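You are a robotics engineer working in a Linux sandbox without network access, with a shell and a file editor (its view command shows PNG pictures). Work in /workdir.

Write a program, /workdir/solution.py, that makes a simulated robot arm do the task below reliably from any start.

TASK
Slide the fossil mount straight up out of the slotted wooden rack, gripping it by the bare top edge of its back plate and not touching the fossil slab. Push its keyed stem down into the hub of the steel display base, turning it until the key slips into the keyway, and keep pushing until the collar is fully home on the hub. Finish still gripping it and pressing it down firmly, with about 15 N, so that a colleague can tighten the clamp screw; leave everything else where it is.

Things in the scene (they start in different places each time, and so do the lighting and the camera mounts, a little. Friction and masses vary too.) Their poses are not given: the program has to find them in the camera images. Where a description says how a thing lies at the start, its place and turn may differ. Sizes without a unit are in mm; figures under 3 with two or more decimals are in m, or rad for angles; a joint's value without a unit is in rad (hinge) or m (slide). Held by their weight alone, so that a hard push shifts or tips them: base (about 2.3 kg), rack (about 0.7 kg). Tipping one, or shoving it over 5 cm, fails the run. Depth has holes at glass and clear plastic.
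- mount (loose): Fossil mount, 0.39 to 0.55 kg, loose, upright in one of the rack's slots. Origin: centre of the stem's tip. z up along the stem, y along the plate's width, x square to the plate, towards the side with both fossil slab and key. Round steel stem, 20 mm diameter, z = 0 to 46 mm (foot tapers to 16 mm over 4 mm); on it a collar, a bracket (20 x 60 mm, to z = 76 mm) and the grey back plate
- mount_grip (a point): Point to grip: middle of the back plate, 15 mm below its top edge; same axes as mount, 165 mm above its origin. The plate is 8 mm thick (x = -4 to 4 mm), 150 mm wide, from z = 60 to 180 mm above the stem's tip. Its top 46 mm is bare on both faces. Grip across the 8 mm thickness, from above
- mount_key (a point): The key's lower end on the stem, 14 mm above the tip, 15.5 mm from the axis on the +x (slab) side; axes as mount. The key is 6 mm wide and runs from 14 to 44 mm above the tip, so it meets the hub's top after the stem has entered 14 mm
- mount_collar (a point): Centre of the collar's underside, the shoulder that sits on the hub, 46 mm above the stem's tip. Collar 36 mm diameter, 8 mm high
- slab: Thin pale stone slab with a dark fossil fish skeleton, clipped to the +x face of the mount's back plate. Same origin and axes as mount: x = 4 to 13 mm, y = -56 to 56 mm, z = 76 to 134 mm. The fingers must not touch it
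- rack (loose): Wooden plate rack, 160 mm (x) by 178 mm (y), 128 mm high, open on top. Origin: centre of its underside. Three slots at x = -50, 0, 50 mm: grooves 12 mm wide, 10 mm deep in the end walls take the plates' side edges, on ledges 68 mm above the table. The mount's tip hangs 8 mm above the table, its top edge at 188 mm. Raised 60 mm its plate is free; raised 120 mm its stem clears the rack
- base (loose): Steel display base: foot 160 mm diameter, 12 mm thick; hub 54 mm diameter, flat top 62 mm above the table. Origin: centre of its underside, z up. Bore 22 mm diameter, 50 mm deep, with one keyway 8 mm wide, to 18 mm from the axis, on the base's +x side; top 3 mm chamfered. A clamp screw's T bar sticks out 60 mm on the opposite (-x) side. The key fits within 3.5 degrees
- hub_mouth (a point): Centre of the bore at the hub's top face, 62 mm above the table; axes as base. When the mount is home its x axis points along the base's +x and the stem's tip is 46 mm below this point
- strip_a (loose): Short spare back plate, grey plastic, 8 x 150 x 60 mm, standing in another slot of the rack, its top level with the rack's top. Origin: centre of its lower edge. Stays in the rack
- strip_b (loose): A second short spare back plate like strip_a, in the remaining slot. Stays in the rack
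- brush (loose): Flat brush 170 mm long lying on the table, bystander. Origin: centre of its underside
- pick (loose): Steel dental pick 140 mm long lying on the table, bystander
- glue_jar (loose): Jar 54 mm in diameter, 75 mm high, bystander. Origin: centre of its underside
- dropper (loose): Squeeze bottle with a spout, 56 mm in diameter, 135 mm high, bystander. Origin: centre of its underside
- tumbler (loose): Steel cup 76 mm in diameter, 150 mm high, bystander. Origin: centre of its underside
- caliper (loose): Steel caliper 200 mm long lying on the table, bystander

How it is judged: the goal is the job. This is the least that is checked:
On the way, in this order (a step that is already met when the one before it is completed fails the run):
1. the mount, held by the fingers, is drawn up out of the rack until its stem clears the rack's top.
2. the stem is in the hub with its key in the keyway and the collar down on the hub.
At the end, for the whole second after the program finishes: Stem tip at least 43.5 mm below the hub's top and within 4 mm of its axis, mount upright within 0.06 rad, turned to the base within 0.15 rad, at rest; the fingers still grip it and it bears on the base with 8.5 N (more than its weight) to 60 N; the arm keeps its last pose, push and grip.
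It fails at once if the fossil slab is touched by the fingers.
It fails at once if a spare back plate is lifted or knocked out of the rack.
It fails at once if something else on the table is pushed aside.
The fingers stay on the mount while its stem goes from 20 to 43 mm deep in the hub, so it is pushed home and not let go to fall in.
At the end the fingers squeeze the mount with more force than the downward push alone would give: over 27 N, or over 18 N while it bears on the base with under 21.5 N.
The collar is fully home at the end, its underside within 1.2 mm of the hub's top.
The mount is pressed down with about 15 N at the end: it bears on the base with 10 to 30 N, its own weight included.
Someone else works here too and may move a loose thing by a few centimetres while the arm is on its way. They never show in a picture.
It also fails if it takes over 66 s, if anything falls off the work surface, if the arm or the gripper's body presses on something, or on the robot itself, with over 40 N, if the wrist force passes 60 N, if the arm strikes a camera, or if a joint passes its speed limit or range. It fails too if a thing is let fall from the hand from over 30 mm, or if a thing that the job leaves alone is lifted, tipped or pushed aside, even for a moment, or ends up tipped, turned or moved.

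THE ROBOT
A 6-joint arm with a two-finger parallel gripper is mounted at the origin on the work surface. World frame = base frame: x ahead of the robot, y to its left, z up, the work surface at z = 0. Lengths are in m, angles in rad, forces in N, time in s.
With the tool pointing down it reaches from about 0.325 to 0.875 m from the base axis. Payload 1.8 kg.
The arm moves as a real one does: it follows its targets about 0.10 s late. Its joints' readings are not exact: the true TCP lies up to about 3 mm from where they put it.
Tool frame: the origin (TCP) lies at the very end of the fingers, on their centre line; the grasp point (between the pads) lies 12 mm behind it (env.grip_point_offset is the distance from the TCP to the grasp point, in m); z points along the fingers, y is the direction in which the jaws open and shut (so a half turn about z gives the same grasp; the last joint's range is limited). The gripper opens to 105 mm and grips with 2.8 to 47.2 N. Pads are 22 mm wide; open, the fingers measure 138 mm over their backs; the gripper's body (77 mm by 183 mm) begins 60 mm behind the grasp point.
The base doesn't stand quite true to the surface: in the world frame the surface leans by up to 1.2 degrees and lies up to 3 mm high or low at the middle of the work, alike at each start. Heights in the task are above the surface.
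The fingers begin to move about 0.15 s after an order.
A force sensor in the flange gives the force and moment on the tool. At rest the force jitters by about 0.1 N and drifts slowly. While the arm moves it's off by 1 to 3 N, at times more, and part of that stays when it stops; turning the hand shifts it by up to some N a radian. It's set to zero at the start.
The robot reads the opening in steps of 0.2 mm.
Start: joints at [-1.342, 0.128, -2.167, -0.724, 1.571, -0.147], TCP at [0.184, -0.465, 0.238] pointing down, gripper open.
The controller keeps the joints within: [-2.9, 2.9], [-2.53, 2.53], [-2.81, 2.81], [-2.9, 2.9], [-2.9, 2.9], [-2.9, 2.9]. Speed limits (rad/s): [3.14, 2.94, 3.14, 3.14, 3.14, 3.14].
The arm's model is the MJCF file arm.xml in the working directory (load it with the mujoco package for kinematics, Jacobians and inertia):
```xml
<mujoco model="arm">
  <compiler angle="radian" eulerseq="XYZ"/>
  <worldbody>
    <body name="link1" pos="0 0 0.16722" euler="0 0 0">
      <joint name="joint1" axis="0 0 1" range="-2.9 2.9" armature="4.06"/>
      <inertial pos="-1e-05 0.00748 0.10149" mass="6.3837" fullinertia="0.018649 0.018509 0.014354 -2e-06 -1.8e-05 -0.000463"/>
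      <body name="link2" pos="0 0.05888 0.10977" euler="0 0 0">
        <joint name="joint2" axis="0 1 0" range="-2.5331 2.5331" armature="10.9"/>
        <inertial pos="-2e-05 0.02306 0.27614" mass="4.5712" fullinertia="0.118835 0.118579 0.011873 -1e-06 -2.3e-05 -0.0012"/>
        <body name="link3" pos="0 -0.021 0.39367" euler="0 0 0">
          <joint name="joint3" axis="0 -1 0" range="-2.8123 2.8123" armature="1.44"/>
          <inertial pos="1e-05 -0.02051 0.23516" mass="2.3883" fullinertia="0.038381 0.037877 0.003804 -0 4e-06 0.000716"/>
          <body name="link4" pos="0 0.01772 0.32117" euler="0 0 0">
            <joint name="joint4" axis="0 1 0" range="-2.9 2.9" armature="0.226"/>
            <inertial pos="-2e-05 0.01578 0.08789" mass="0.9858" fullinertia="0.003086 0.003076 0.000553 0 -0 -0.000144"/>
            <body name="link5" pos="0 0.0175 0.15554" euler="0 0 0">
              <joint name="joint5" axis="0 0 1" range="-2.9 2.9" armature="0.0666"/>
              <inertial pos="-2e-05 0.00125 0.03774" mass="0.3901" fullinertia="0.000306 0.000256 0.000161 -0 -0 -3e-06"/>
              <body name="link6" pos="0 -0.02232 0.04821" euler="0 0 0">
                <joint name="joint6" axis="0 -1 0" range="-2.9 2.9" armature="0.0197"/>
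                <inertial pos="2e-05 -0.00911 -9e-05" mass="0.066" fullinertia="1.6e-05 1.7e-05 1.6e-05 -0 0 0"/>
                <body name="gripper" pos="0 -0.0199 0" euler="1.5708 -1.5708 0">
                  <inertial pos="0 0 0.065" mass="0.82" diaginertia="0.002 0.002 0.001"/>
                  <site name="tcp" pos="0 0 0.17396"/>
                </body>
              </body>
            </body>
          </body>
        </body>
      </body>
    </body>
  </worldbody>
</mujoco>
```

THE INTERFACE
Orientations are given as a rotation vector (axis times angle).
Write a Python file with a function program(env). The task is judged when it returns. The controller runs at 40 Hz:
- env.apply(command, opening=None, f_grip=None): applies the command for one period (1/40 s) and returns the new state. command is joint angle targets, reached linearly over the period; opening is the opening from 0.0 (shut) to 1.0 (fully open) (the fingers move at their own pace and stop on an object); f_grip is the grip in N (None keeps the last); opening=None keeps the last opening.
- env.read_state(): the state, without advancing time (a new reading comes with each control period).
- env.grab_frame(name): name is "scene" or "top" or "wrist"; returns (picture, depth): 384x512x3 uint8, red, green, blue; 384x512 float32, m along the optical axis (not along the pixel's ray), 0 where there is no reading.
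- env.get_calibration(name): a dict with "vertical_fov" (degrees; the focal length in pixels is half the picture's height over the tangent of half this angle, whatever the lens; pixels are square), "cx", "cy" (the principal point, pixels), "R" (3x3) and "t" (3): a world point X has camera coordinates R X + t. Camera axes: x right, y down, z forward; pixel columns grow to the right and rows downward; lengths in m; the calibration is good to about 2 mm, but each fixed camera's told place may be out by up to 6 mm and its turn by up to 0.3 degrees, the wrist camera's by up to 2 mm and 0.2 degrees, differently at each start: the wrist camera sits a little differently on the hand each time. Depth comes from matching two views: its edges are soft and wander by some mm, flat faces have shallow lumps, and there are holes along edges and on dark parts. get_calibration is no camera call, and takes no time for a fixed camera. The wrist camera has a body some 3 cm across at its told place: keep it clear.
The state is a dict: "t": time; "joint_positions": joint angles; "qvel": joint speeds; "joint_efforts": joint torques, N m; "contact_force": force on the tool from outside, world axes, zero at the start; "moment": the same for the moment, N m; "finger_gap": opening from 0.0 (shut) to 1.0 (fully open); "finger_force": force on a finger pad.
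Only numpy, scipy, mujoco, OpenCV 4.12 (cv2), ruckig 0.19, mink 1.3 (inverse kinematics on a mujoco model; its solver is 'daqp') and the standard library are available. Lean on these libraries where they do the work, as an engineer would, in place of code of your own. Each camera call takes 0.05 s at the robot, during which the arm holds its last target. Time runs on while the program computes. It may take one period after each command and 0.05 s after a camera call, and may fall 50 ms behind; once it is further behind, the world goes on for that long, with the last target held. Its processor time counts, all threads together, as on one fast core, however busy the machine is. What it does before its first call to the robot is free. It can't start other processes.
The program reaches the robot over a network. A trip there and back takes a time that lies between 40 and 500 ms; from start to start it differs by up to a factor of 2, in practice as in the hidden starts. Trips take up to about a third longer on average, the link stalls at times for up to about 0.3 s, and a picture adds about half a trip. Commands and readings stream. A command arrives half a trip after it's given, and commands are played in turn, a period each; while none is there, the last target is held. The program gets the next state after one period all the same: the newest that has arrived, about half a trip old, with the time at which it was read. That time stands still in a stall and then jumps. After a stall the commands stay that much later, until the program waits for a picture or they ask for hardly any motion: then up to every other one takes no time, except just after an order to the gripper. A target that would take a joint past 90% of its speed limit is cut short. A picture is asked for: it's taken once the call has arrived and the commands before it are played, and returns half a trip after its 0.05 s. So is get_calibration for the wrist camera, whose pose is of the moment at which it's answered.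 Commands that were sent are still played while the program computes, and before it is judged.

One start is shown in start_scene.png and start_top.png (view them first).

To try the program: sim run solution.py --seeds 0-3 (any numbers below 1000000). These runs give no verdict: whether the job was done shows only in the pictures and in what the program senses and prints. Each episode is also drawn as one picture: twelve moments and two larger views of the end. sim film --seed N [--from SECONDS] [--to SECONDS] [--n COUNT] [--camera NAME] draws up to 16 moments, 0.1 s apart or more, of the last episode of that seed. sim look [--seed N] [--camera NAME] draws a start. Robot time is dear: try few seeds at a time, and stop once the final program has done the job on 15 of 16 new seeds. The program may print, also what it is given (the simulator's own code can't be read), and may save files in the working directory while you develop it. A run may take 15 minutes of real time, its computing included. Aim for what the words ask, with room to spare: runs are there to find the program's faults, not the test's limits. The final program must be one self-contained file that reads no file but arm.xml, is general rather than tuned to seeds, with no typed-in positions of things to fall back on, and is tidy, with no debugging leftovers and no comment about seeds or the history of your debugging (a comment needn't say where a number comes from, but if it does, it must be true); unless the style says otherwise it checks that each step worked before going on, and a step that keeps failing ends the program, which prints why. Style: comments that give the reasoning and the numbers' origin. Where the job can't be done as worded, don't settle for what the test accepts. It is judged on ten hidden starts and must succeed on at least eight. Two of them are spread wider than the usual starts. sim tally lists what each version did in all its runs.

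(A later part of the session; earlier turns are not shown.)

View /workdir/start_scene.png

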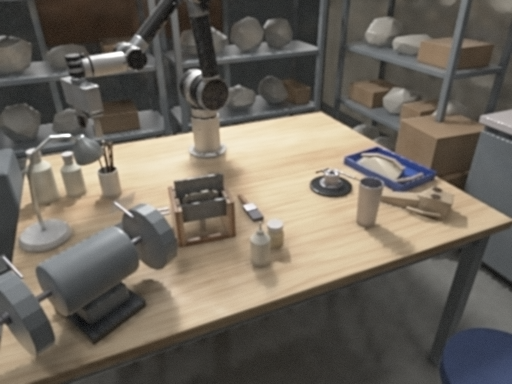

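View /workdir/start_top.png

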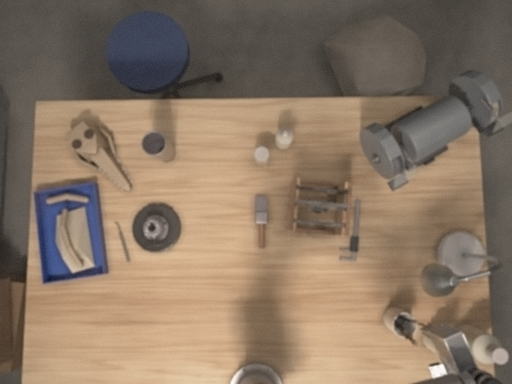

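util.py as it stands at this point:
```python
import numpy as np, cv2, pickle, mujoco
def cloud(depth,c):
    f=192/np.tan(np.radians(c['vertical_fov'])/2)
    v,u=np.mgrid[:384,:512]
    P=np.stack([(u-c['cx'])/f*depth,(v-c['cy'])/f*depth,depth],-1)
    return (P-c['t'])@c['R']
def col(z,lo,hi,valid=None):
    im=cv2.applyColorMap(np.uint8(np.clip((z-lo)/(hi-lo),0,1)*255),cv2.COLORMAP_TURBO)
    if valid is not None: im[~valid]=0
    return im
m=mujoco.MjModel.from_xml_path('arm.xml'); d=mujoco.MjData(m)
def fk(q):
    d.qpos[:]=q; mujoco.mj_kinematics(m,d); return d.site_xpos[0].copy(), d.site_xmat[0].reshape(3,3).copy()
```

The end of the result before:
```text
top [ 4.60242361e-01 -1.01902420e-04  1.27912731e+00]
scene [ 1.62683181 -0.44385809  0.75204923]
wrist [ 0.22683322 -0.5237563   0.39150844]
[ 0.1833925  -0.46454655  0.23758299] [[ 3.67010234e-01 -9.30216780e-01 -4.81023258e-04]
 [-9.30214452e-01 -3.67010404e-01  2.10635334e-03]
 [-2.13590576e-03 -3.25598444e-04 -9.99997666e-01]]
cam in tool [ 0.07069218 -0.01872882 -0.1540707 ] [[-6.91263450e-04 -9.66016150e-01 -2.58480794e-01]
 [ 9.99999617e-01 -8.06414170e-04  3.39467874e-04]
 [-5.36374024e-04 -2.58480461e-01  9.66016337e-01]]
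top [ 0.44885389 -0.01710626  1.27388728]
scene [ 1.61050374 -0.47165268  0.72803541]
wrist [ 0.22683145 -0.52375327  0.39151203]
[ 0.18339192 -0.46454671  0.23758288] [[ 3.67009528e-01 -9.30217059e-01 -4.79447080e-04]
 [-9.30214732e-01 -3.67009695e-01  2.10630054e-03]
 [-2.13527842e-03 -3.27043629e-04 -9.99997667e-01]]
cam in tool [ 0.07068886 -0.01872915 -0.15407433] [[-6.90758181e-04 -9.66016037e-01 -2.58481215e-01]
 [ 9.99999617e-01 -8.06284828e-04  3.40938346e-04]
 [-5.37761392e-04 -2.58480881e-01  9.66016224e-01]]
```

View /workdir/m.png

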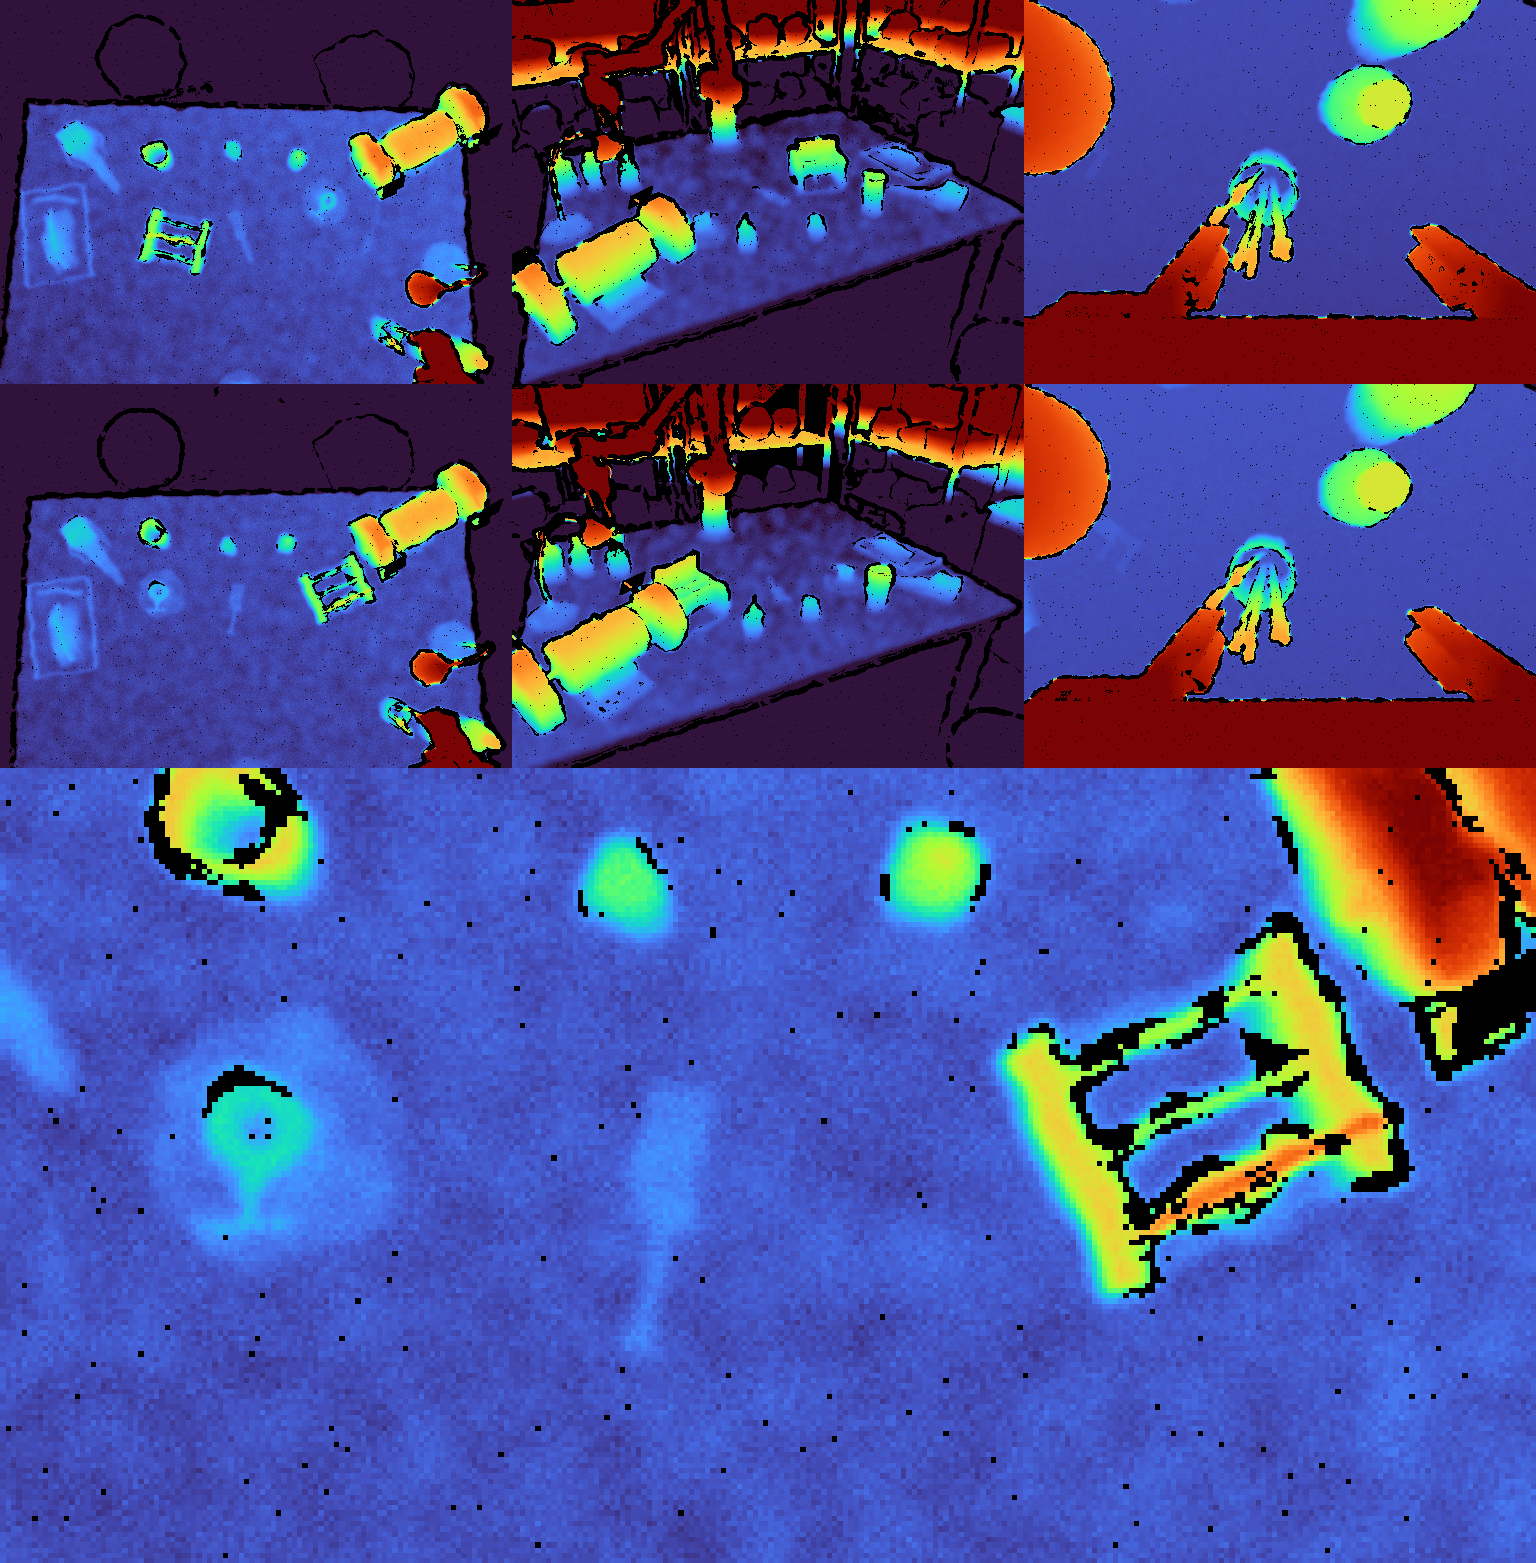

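```bash
cd /workdir; cat > common.py <<'E'
import cv2
import mink
import mujoco
import numpy as np
import ruckig
from scipy.spatial.transform import Rotation

DT = 1 / 40
class View:
    def __init__(self, rgb, depth, cal):
        self.rgb, self.depth, self.cal = rgb, depth, cal
        self.R, self.t = np.asarray(cal["R"]), np.asarray(cal["t"])
        self.f = depth.shape[0] / 2 / np.tan(np.radians(cal["vertical_fov"]) / 2)
        self.c = np.array([cal["cx"], cal["cy"]])
        v, u = np.indices(depth.shape)
        rays = np.dstack([(u - self.c[0]) / self.f, (v - self.c[1]) / self.f, np.ones(depth.shape)])
        self.xyz = (rays * depth[..., None] - self.t) @ self.R
        self.ok = depth > 0
        self.eye = -self.R.T @ self.t
    def project(self, X):
        p = X @ self.R.T + self.t
        return p[..., :2] / p[..., 2:] * self.f + self.c

def fit_table(P):
    P = P[np.abs(P[:, 2]) < 0.03][::7]
    A = np.c_[P[:, :2], np.ones(len(P))]
    k = np.array([0, 0, np.median(P[:, 2])])
    for band in (0.015, 0.008, 0.005, 0.004):
        m = np.abs(A @ k - P[:, 2]) < band
        k = np.linalg.lstsq(A[m], P[m, 2], rcond=None)[0]
    return k

CELL=0.004
X0,Y0,NX,NY=0.2,-0.6,190,300
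def coarse(v):
    P=v.xyz[v.ok]; g=v.rgb[v.ok].mean(1)
    k=fit_table(P)
    h=P[:,2]-P[:,:2]@k[:2]-k[2]
    i=np.round((P[:,0]-X0)/CELL).astype(int); j=np.round((P[:,1]-Y0)/CELL).astype(int)
    m=(i>=0)&(i<NX)&(j>=0)&(j<NY)
    H=np.full((NX,NY),-1,np.float32); np.maximum.at(H,(i[m],j[m]),h[m])
    G=np.zeros((NX,NY),np.float32); np.maximum.at(G,(i[m],j[m]),g[m])
    seen=H>-0.02
    a,b=(np.mgrid[-35:36,-35:36]*CELL)
    def corr(M,T): return cv2.filter2D(M.astype(np.float32),-1,(T/T.sum()).astype(np.float32),borderType=cv2.BORDER_CONSTANT)
    wall=(H>0.10)&(H<0.2); 
    best=(-9,)
    for yaw in np.radians(np.arange(-90,90,7.5)):
        x=a*np.cos(yaw)+b*np.sin(yaw); y=-a*np.sin(yaw)+b*np.cos(yaw)
        walls=(abs(x)<0.08)&(abs(abs(y)-0.079)<0.01)
        plates=(abs(y)<0.07)&(abs(x-np.clip(np.round(x/0.05),-1,1)*0.05)<0.005)
        gaps=(abs(y)<0.06)&(abs(abs(x)-0.025)<0.008)
        ring=(abs(x)<0.11)&(abs(y)<0.12)&~((abs(x)<0.09)&(abs(y)<0.1))
        S=corr((H>0.1)&(H<0.145),walls)+0.5*corr(wall,plates)-0.5*corr(H>0.1,gaps)-corr(H>0.1,ring)
        ij=np.unravel_index(S.argmax(),S.shape)
        if S[ij]>best[0]: best=(S[ij],X0+ij[0]*CELL,Y0+ij[1]*CELL,yaw)
    r=np.hypot(a,b)
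    dark=seen&(G<0.6*np.median(G[seen&(H<0.005)]))&(H<0.03)
    S=corr((H>0.04)&(H<0.072),r<0.025)+corr(dark,(r>0.04)&(r<0.075))-corr(dark,(r>0.09)&(r<0.11))-corr(H>0.04,(r>0.04)&(r<0.075))
    ij=np.unravel_index(S.argmax(),S.shape)
    S2=S.copy(); cv2.circle(S2,(int(ij[1]),int(ij[0])),20,-9,-1)
    return k,best,(S[ij],X0+ij[0]*CELL,Y0+ij[1]*CELL,S2.max()),H

class Arm:
    def __init__(self, env):
        self.env=env
        self.model=mujoco.MjModel.from_xml_path("arm.xml")
        self.cfg=mink.Configuration(self.model)
        self.task=mink.FrameTask("tcp","site",1.0,0.3)
        self.state=env.read_state()
        self.q=np.array(self.state["joint_positions"])
        self.log=[]
    def fk(self,q):
        self.cfg.update(q); T=self.cfg.get_transform_frame_to_world("tcp","site")
        return T.translation().copy(),T.rotation().as_matrix()
    def ik(self,p,R,q):
        self.cfg.update(q)
        self.task.set_target(mink.SE3.from_rotation_and_translation(mink.SO3.from_matrix(R),p))
        for _ in range(50):
            dq=mink.solve_ik(self.cfg,[self.task],1.0,"daqp",damping=1e-6,limits=[])
            n=np.abs(dq).max()
            self.cfg.integrate_inplace(dq*min(1,0.3/max(n,1e-9)),1.0)
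            if n<1e-4: break
        return self.cfg.q.copy()
    def send(self,q,**k):
        self.q=q; self.state=self.env.apply(q,**k); self.log.append((q,self.state))
    def hold(self,T,**k):
        for _ in range(int(T/DT)): self.send(self.q,**k)
    def profile(self,d,v,a):
        n=len(d); inp=ruckig.InputParameter(n); inp.target_position=list(d); inp.max_velocity=[v]*n; inp.max_acceleration=[a]*n; inp.max_jerk=[a*6]*n
        inp.synchronization=ruckig.Synchronization.Phase
        tr=ruckig.Trajectory(n); ruckig.Ruckig(n).calculate(inp,tr)
        return [np.array(tr.at_time(min(t,tr.duration))[0]) for t in np.arange(DT,tr.duration+DT,DT)]
    def goto(self,p,yaw,N=np.eye(3)):
        az=np.arctan2(p[1],p[0]); q6=(az-yaw+np.pi)%(2*np.pi)-np.pi
        q=self.ik(p,down(yaw,N),np.r_[az,self.q[1:5],q6]); q0=self.q
        for d in self.profile(q-q0,1.5,3): self.send(q0+d)
    def line(self,p,v=0.25,a=0.8):
        p0,R=self.fk(self.q)
        for d in self.profile(p-p0,v,a): self.send(self.ik(p0+d,R,self.q))
def down(yaw,N):
    c,s=np.cos(yaw),np.sin(yaw)
    return N@np.array([[c,s,0],[s,-c,0],[0,0,-1]])
E
python -c "
from util import *
from common import *
import time
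ims=[]
for i in range(2):
    o=pickle.load(open(f'data/p0_{i}.pkl','rb'))
    (im,dp),c=o['top']; v=View(im,dp,c); t=time.time(); k,r,b,H=coarse(v); print(time.time()-t,k,r,b)
    (im,dp),c=o['wrist']; w=View(im,dp,c); print('wrist plane',fit_table(w.xyz[w.ok]))
    (im,dp),c=o['scene']; w=View(im,dp,c); print('scene plane',fit_table(w.xyz[w.ok]))
    P=v.xyz[v.ok]
    for nm,m in dict(grinder=(P[:,0]>.55)&(P[:,1]<-.2),lamp=(P[:,0]>.29)&(P[:,0]<.5)&(P[:,1]<-.3)).items():
        Q=P[m]; Q=Q[Q[:,2]>.18]; print(nm,np.percentile(Q,[0,1,50,99,100],axis=0).round(3).T)
"
```

```text
1.3446941375732422 [ 0.01088032 -0.00819848  0.00014203] (np.float32(0.93518925), np.float64(0.492), np.float64(0.20400000000000007), np.float64(-0.2617993877991494)) (np.float32(1.7128732), np.float64(0.624), np.float64(-0.26399999999999996), np.float32(0.80610937))
wrist plane [ 0.00637813 -0.01340804 -0.00550165]
scene plane [ 0.00592237 -0.00396958 -0.00736725]
grinder [[ 0.67   0.683  0.799  0.944  0.961]
 [-0.717 -0.695 -0.519 -0.34  -0.328]
 [ 0.18   0.181  0.202  0.232  0.237]]
lamp [[ 0.325  0.329  0.374  0.407  0.413]
 [-0.651 -0.616 -0.468 -0.439 -0.436]
 [ 0.181  0.201  0.269  0.3    0.301]]
1.3496496677398682 [ 0.00661483 -0.00420251 -0.00050186] (np.float32(0.97768253), np.float64(0.5920000000000001), np.float64(-0.26399999999999996), np.float64(0.39269908169872414)) (np.float32(1.6976197), np.float64(0.5960000000000001), np.float64(0.29600000000000004), np.float32(0.8067611))
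wrist plane [ 0.0084102  -0.01153453 -0.00064144]
scene plane [ 0.00810019 -0.00622518 -0.00676788]
grinder [[ 0.659  0.671  0.792  0.932  0.944]
 [-0.706 -0.686 -0.512 -0.333 -0.322]
 [ 0.18   0.181  0.198  0.223  0.227]]
lamp [[ 0.312  0.318  0.366  0.398  0.406]
 [-0.64  -0.604 -0.46  -0.431 -0.43 ]
 [ 0.184  0.196  0.265  0.298  0.3  ]]
```

```bash
cd /workdir; cat common.py > probe1.py; cat >> probe1.py <<'E'
import pickle, time
def program(env):
    A=Arm(env); out={}
    def look(n,tag):
        if n=='wrist': A.hold(0.3)
        f=env.grab_frame(n); c=env.get_calibration(n); s=env.read_state(); out[tag]=(f,c,s,A.q.copy()); return View(*f,c)
    v=look('top','top'); k,r,b,H=coarse(v); print(k,r,b,env.read_state()['t'])
    p,R=A.fk(A.q); A.line(np.r_[p[:2],0.37])
    cam=np.array([0.0707,-0.0187,-0.154])
    def over(xy,z,yaw,off):
        R=down(yaw,np.eye(3)); p=np.r_[xy,0]-R@np.r_[off,0]; p[2]=z; A.goto(p,yaw)
    y=r[3]+np.pi/2
    over(r[1:3],0.37,y,[0,-0.0187]); look('wrist','r0')
    over(r[1:3],0.28,y,[0.03,-0.0187]); look('wrist','r1')
    over(r[1:3],0.28,y,[0.03,0.08]); look('wrist','r2')
    over(r[1:3],0.28,y,[0.03,-0.12]); look('wrist','r3')
    over(r[1:3],0.28,y-np.pi,[0.03,-0.0187]); look('wrist','r4')
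    y=y-np.pi
    over(b[1:3],0.33,y,[0.03,-0.05]); look('wrist','b0')
    over(b[1:3],0.25,y,[0.03,-0.05]); look('wrist','b1')
    over(b[1:3],0.25,y,[0.0,0.0]); look('wrist','b2')
    over(b[1:3],0.25,y+np.pi,[0.0,0.0]); look('wrist','b3')
    A.hold(1,opening=0.08); look('wrist','b4')
    look('top','top1')
    out['log']=A.log; out['r']=r; out['b']=b
    pickle.dump(out,open(f'data/p1_{int(r[1]*1000)}_{int(r[2]*1000)}.pkl','wb'))
E
sim run probe1.py --seeds 4-6; ls data
```

```text
seed 4: ran (22.74 s, 0.93 s of it while the program computed)
  peaks (forces smoothed over 0.04 s; joint_speed as a share of its limit): {'wrist_N': 1.85, 'joint_speed': 0.48}
  printed:
    [ 0.00640951 -0.00872901 -0.00981959] (np.float32(1.029147), np.float64(0.636), np.float64(0.07600000000000007), np.float64(0.0)) (np.float32(1.7359377), np.float64(0.5760000000000001), np.float64(-0.12), np.float32(0.80561364)) 1.0
seed 5: ran (22.62 s, 0.97 s of it while the program computed)
  peaks (forces smoothed over 0.04 s; joint_speed as a share of its limit): {'wrist_N': 1.67, 'joint_speed': 0.48}
  printed:
    [ 0.00748933 -0.00847033 -0.00723859] (np.float32(0.90729403), np.float64(0.508), np.float64(-0.19199999999999995), np.float64(-0.39269908169872414)) (np.float32(1.0106784), np.float64(0.46), np.float64(0.31200000000000006), np.float32(0.7040715)) 0.9667
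seed 6: ran (22.92 s, 0.88 s of it while the program computed)
  peaks (forces smoothed over 0.04 s; joint_speed as a share of its limit): {'wrist_N': 1.55, 'joint_speed': 0.48}
  printed:
    [ 0.00884044 -0.01340617 -0.00233846] (np.float32(1.0242282), np.float64(0.496), np.float64(0.24), np.float64(0.0)) (np.float32(1.6684937), np.float64(0.5), np.float64(-0.12799999999999995), np.float32(0.70021844)) 0.95
seed 4 drawn, picture: /workdir/pics/film_5_4.png
seed 5 drawn, picture: /workdir/pics/film_5_5.png
seed 6 drawn, picture: /workdir/pics/film_5_6.png
3 run
p0_0.pkl
p0_1.pkl
p1_496_240.pkl
p1_508_-191.pkl
p1_636_76.pkl
```

```bash
cd /workdir; cat > show.py <<'E'
from util import *
import sys
o=pickle.load(open(sys.argv[1],'rb')); tags=sys.argv[2].split(',')
rows=[]
for t in tags:
    (im,dp),c=o[t][:2]; P=cloud(dp,c)
    rows.append(np.vstack([im[...,::-1],col(P[...,2],-.02,.2 if t[0]!='b' else .08,dp>0)]))
while len(rows)%3: rows.append(rows[0]*0)
cv2.imwrite(sys.argv[3],np.vstack([np.hstack(rows[i:i+3]) for i in range(0,len(rows),3)]))
E
python show.py data/p1_508_-191.pkl r0,r1,r2,r3,r4,top m.png; python show.py data/p1_508_-191.pkl b0,b1,b2,b3,b4,top1 m2.png
```

View /workdir/m.png

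View /workdir/m2.png

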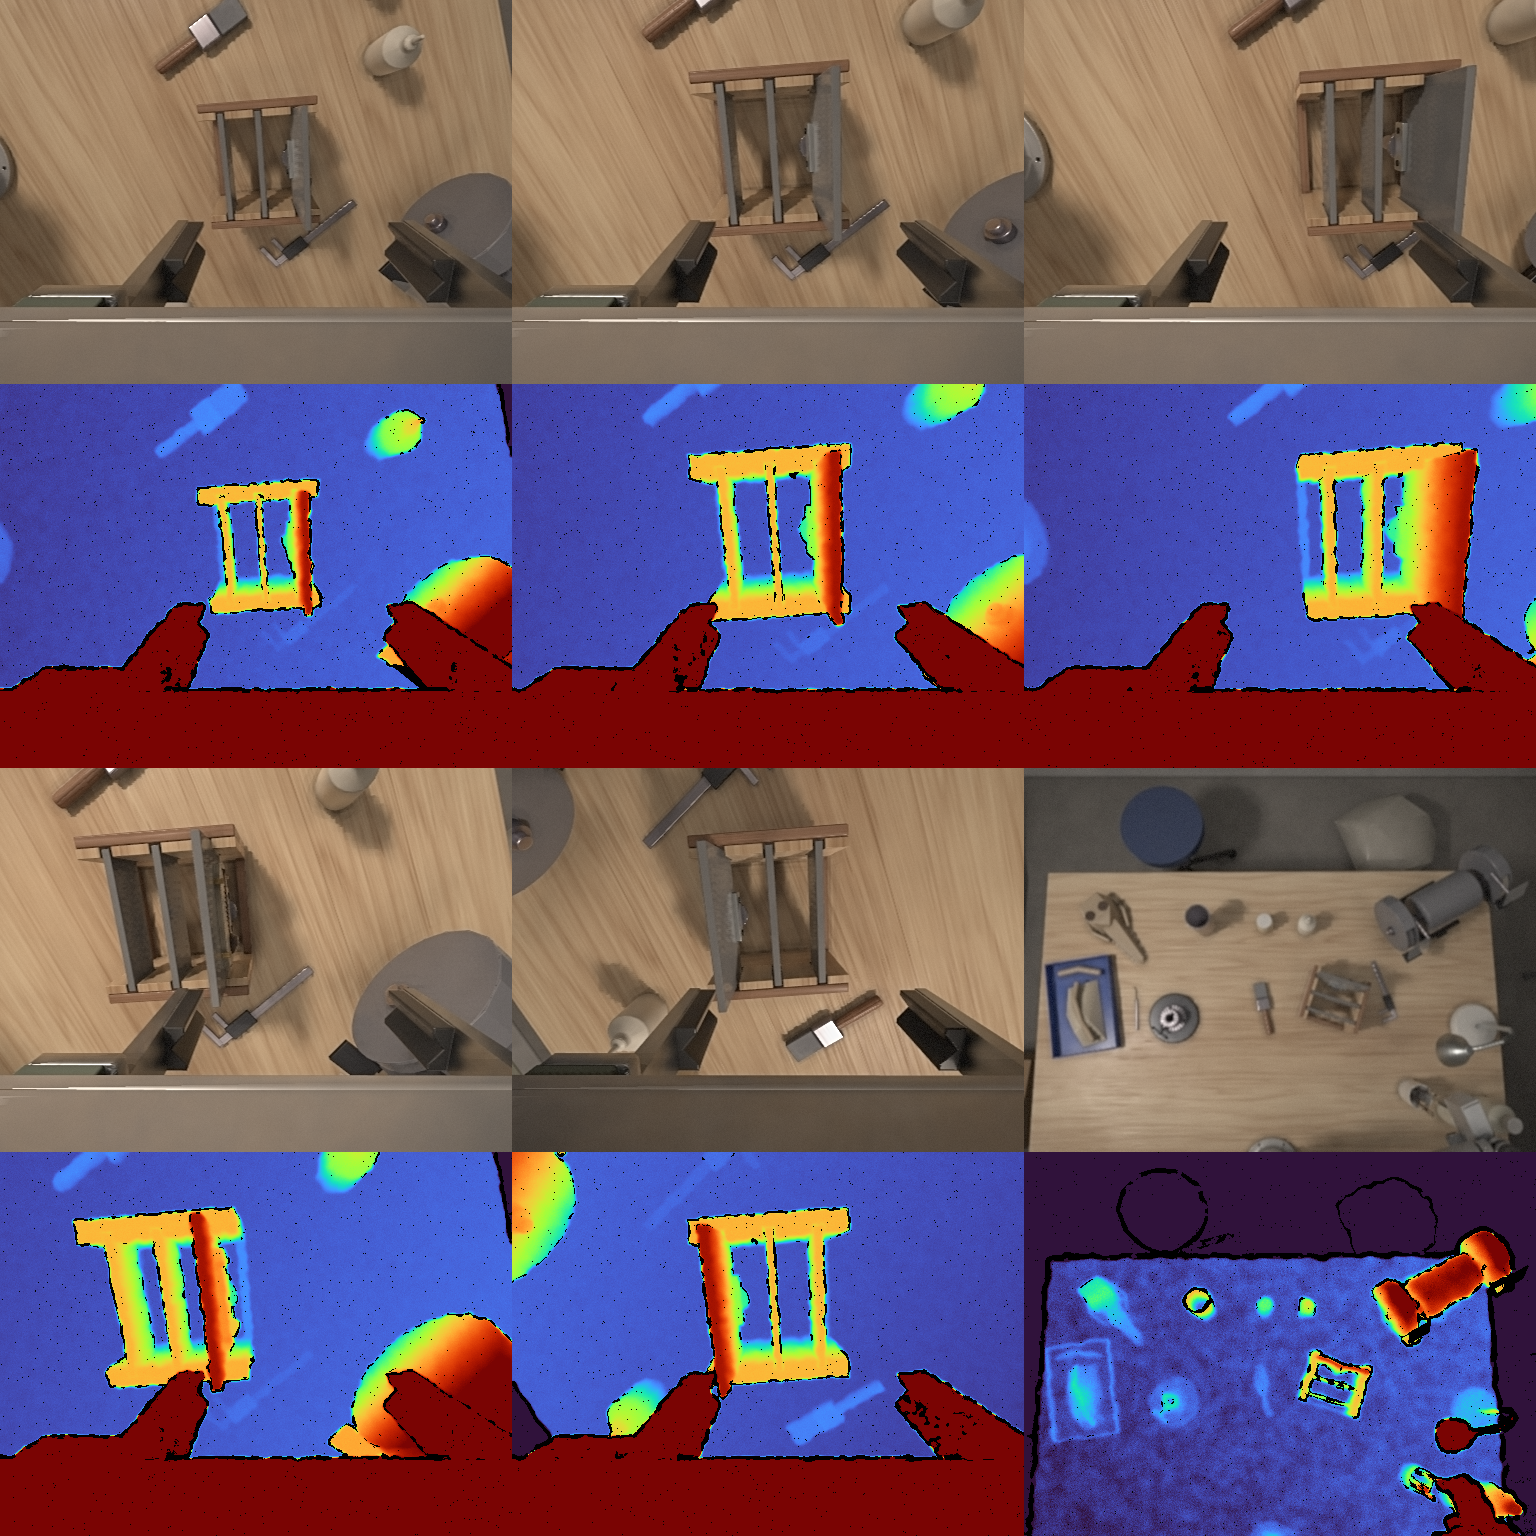

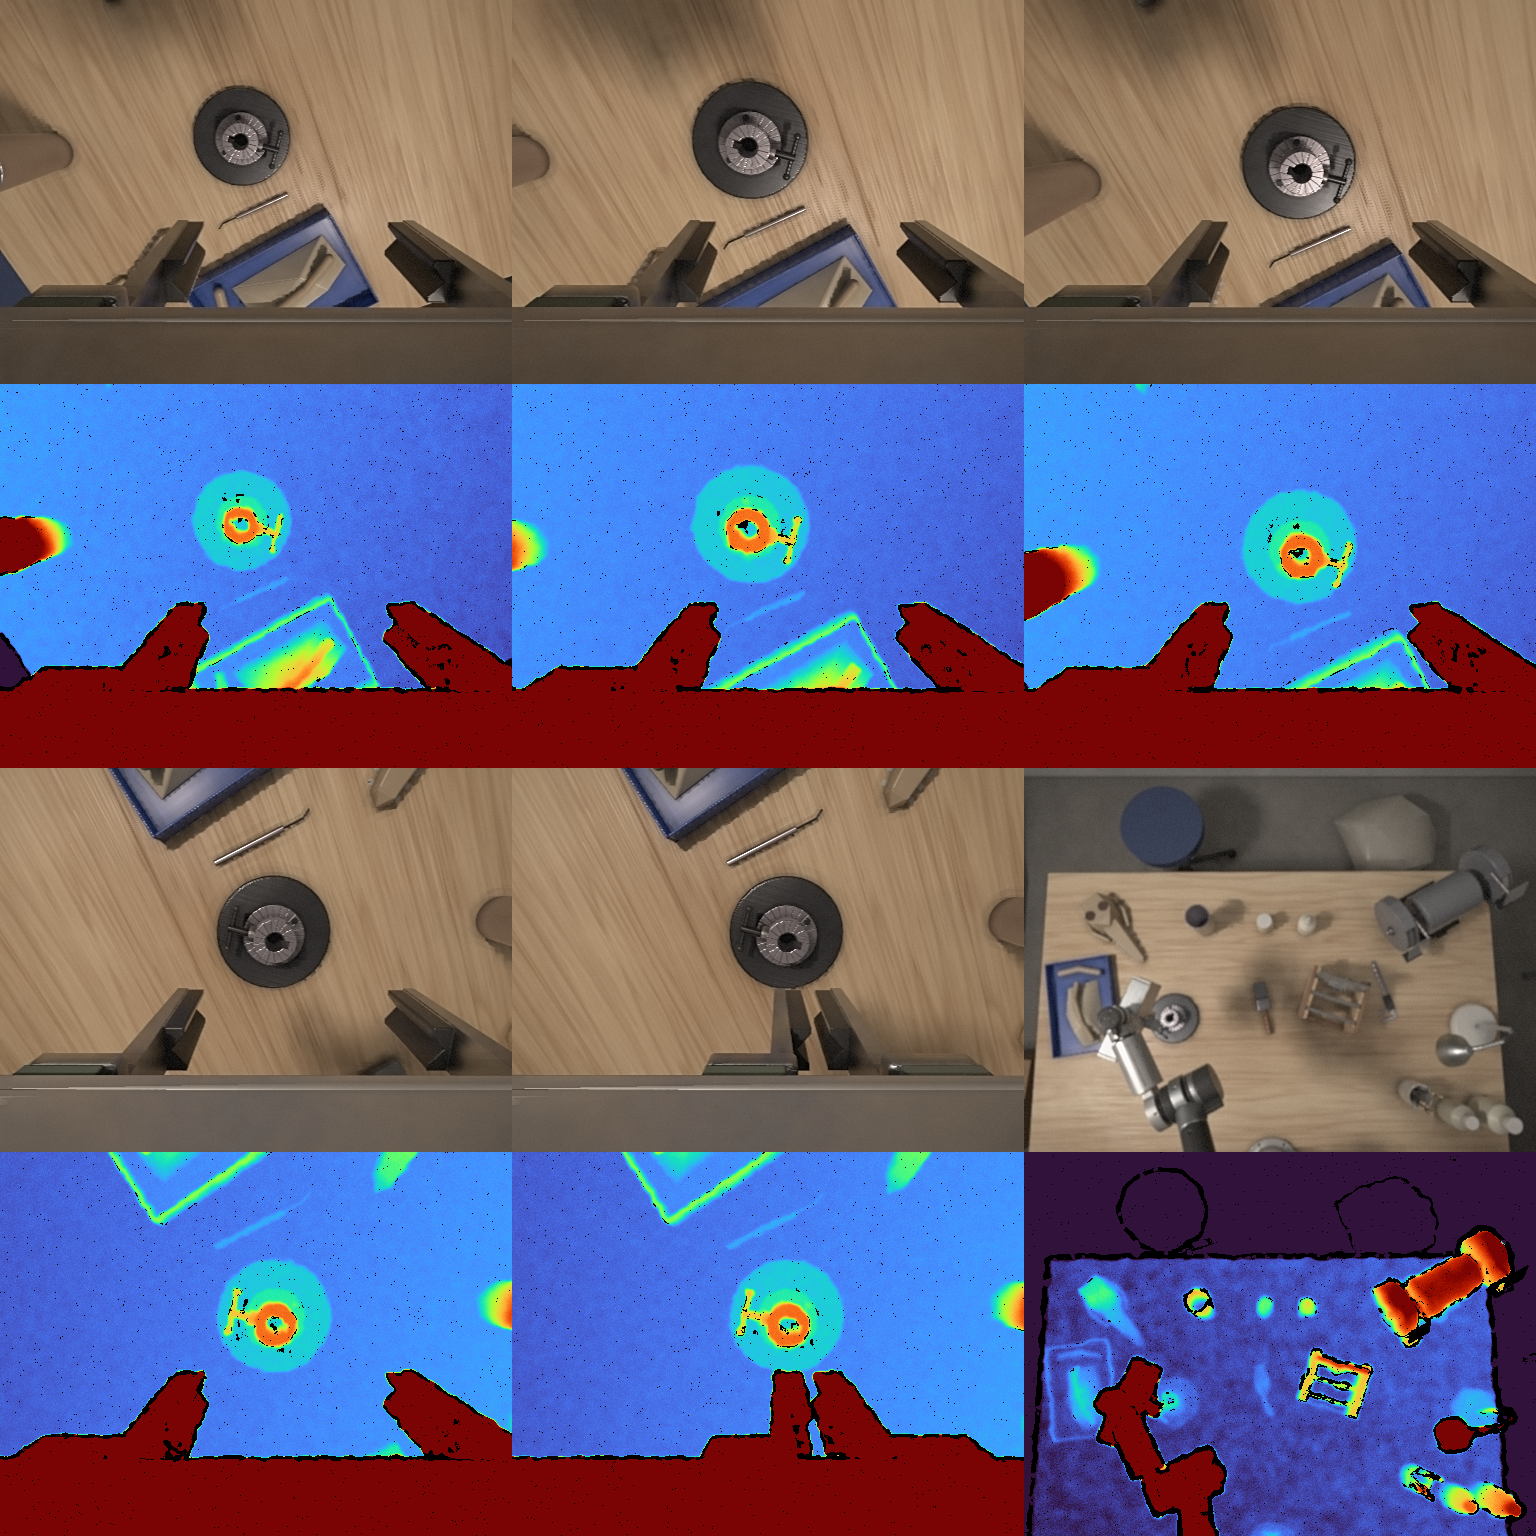

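```bash
cd /workdir; cat > z.py <<'E'
from util import *
from common import *
import glob
rows=[]
for f in sorted(glob.glob('data/p1*')):
    o=pickle.load(open(f,'rb')); b=o['b']; r1=[];r2=[]
    for t in ['b0','b1','b2','b3']:
        (im,dp),c=o[t][:2]; v=View(im,dp,c); k=fit_table(v.xyz[v.ok]); print(t,k.round(4), round(k@[b[1],b[2],1],4))
        h=v.xyz[...,2]-v.xyz[...,:2]@k[:2]-k[2]
        a,bb=np.mgrid[192:-192:-1,192:-192:-1]*0.0005
        X=np.dstack([a+b[1],bb+b[2],a*0+k@[b[1],b[2],1]+0.055]); uv=v.project(X).astype(np.float32)
        r1.append(cv2.remap(im[...,::-1].copy(),uv,None,cv2.INTER_CUBIC)); r2.append(cv2.remap(col(h,0,.07,v.ok),uv,None,cv2.INTER_NEAREST))
    rows+= [np.hstack(r1),np.hstack(r2)]
cv2.imwrite('m.png',np.vstack(rows[:4]))
# rack profiles
rows=[]
for f in sorted(glob.glob('data/p1*')):
    o=pickle.load(open(f,'rb')); r=o['r']; r1=[];r2=[]
    for t in ['r0','r1','r2','r3','r4']:
        (im,dp),c=o[t][:2]; v=View(im,dp,c); k=fit_table(v.xyz[v.ok]); print(t,k.round(4), round(k@[r[1],r[2],1],4))
        P=v.xyz[v.ok]; C=im[v.ok][:,::-1]; h=P[:,2]-P[:,:2]@k[:2]-k[2]
        d=P[:,:2]-r[1:3]; x=d@[np.cos(r[3]),np.sin(r[3])]; y=d@[-np.sin(r[3]),np.cos(r[3])]
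        I=np.full((300,300,3),255,np.uint8); m=(abs(y)<.04)&(abs(x)<.099)&(h>0.001)&(h<.199)
        I[((.2-h[m])*1500).astype(int),((x[m]+.1)*1500).astype(int)]=C[m]; r1.append(I)
        I=np.full((300,300,3),255,np.uint8); m=(abs(y)<.099)&(abs(x)<.099)&(h>0.1)&(h<.199)
        I[((y[m]+.1)*1500).astype(int),((x[m]+.1)*1500).astype(int)]=col(h[m][:,None],.1,.2)[:,0]; r2.append(I)
    rows+= [np.hstack(r1),np.hstack(r2)]
cv2.imwrite('m2.png',np.vstack(rows))
E
python z.py
```

View /workdir/m.png

View /workdir/m2.png

```text
b0 [ 0.0092 -0.0091 -0.0025] 0.0032
b1 [ 0.0117 -0.0099 -0.0032] 0.0039
b2 [ 0.011  -0.0098 -0.0028] 0.0039
b3 [ 0.0099 -0.0113 -0.0028] 0.0036
b0 [ 0.0093 -0.0073 -0.0063] -0.0043
b1 [ 0.0093 -0.0074 -0.0066] -0.0046
b2 [ 0.0098 -0.0077 -0.0061] -0.004
b3 [ 0.0116 -0.0075 -0.0072] -0.0042
b0 [ 0.0088 -0.0089 -0.0054] 0.0007
b1 [ 0.0114 -0.0098 -0.0062] 0.0015
b2 [ 0.0106 -0.0097 -0.0058] 0.0015
b3 [ 0.0104 -0.0111 -0.0061] 0.0013
r0 [ 0.0085 -0.0099 -0.0024] -0.0006
r1 [ 0.0096 -0.0098 -0.0027] -0.0003
r2 [ 0.0101 -0.0095 -0.0025] 0.0003
r3 [ 0.0101 -0.0097 -0.0022] 0.0005
r4 [ 0.0111 -0.0075 -0.0041] -0.0004
r0 [ 0.0104 -0.0105 -0.0074] -0.0
r1 [ 0.0107 -0.011  -0.0072] 0.0003
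r2 [ 0.011  -0.0111 -0.0068] 0.0009
r3 [ 0.0108 -0.0112 -0.0068] 0.0009
r4 [ 0.0091 -0.0111 -0.0066] 0.0002
r0 [ 0.01   -0.0104 -0.0059] -0.0003
r1 [ 0.01   -0.0105 -0.006 ] -0.0005
r2 [ 0.0105 -0.0104 -0.0059] -0.0
r3 [ 0.0104 -0.0104 -0.0055] 0.0003
r4 [ 0.0113 -0.0088 -0.0064] 0.0001
```

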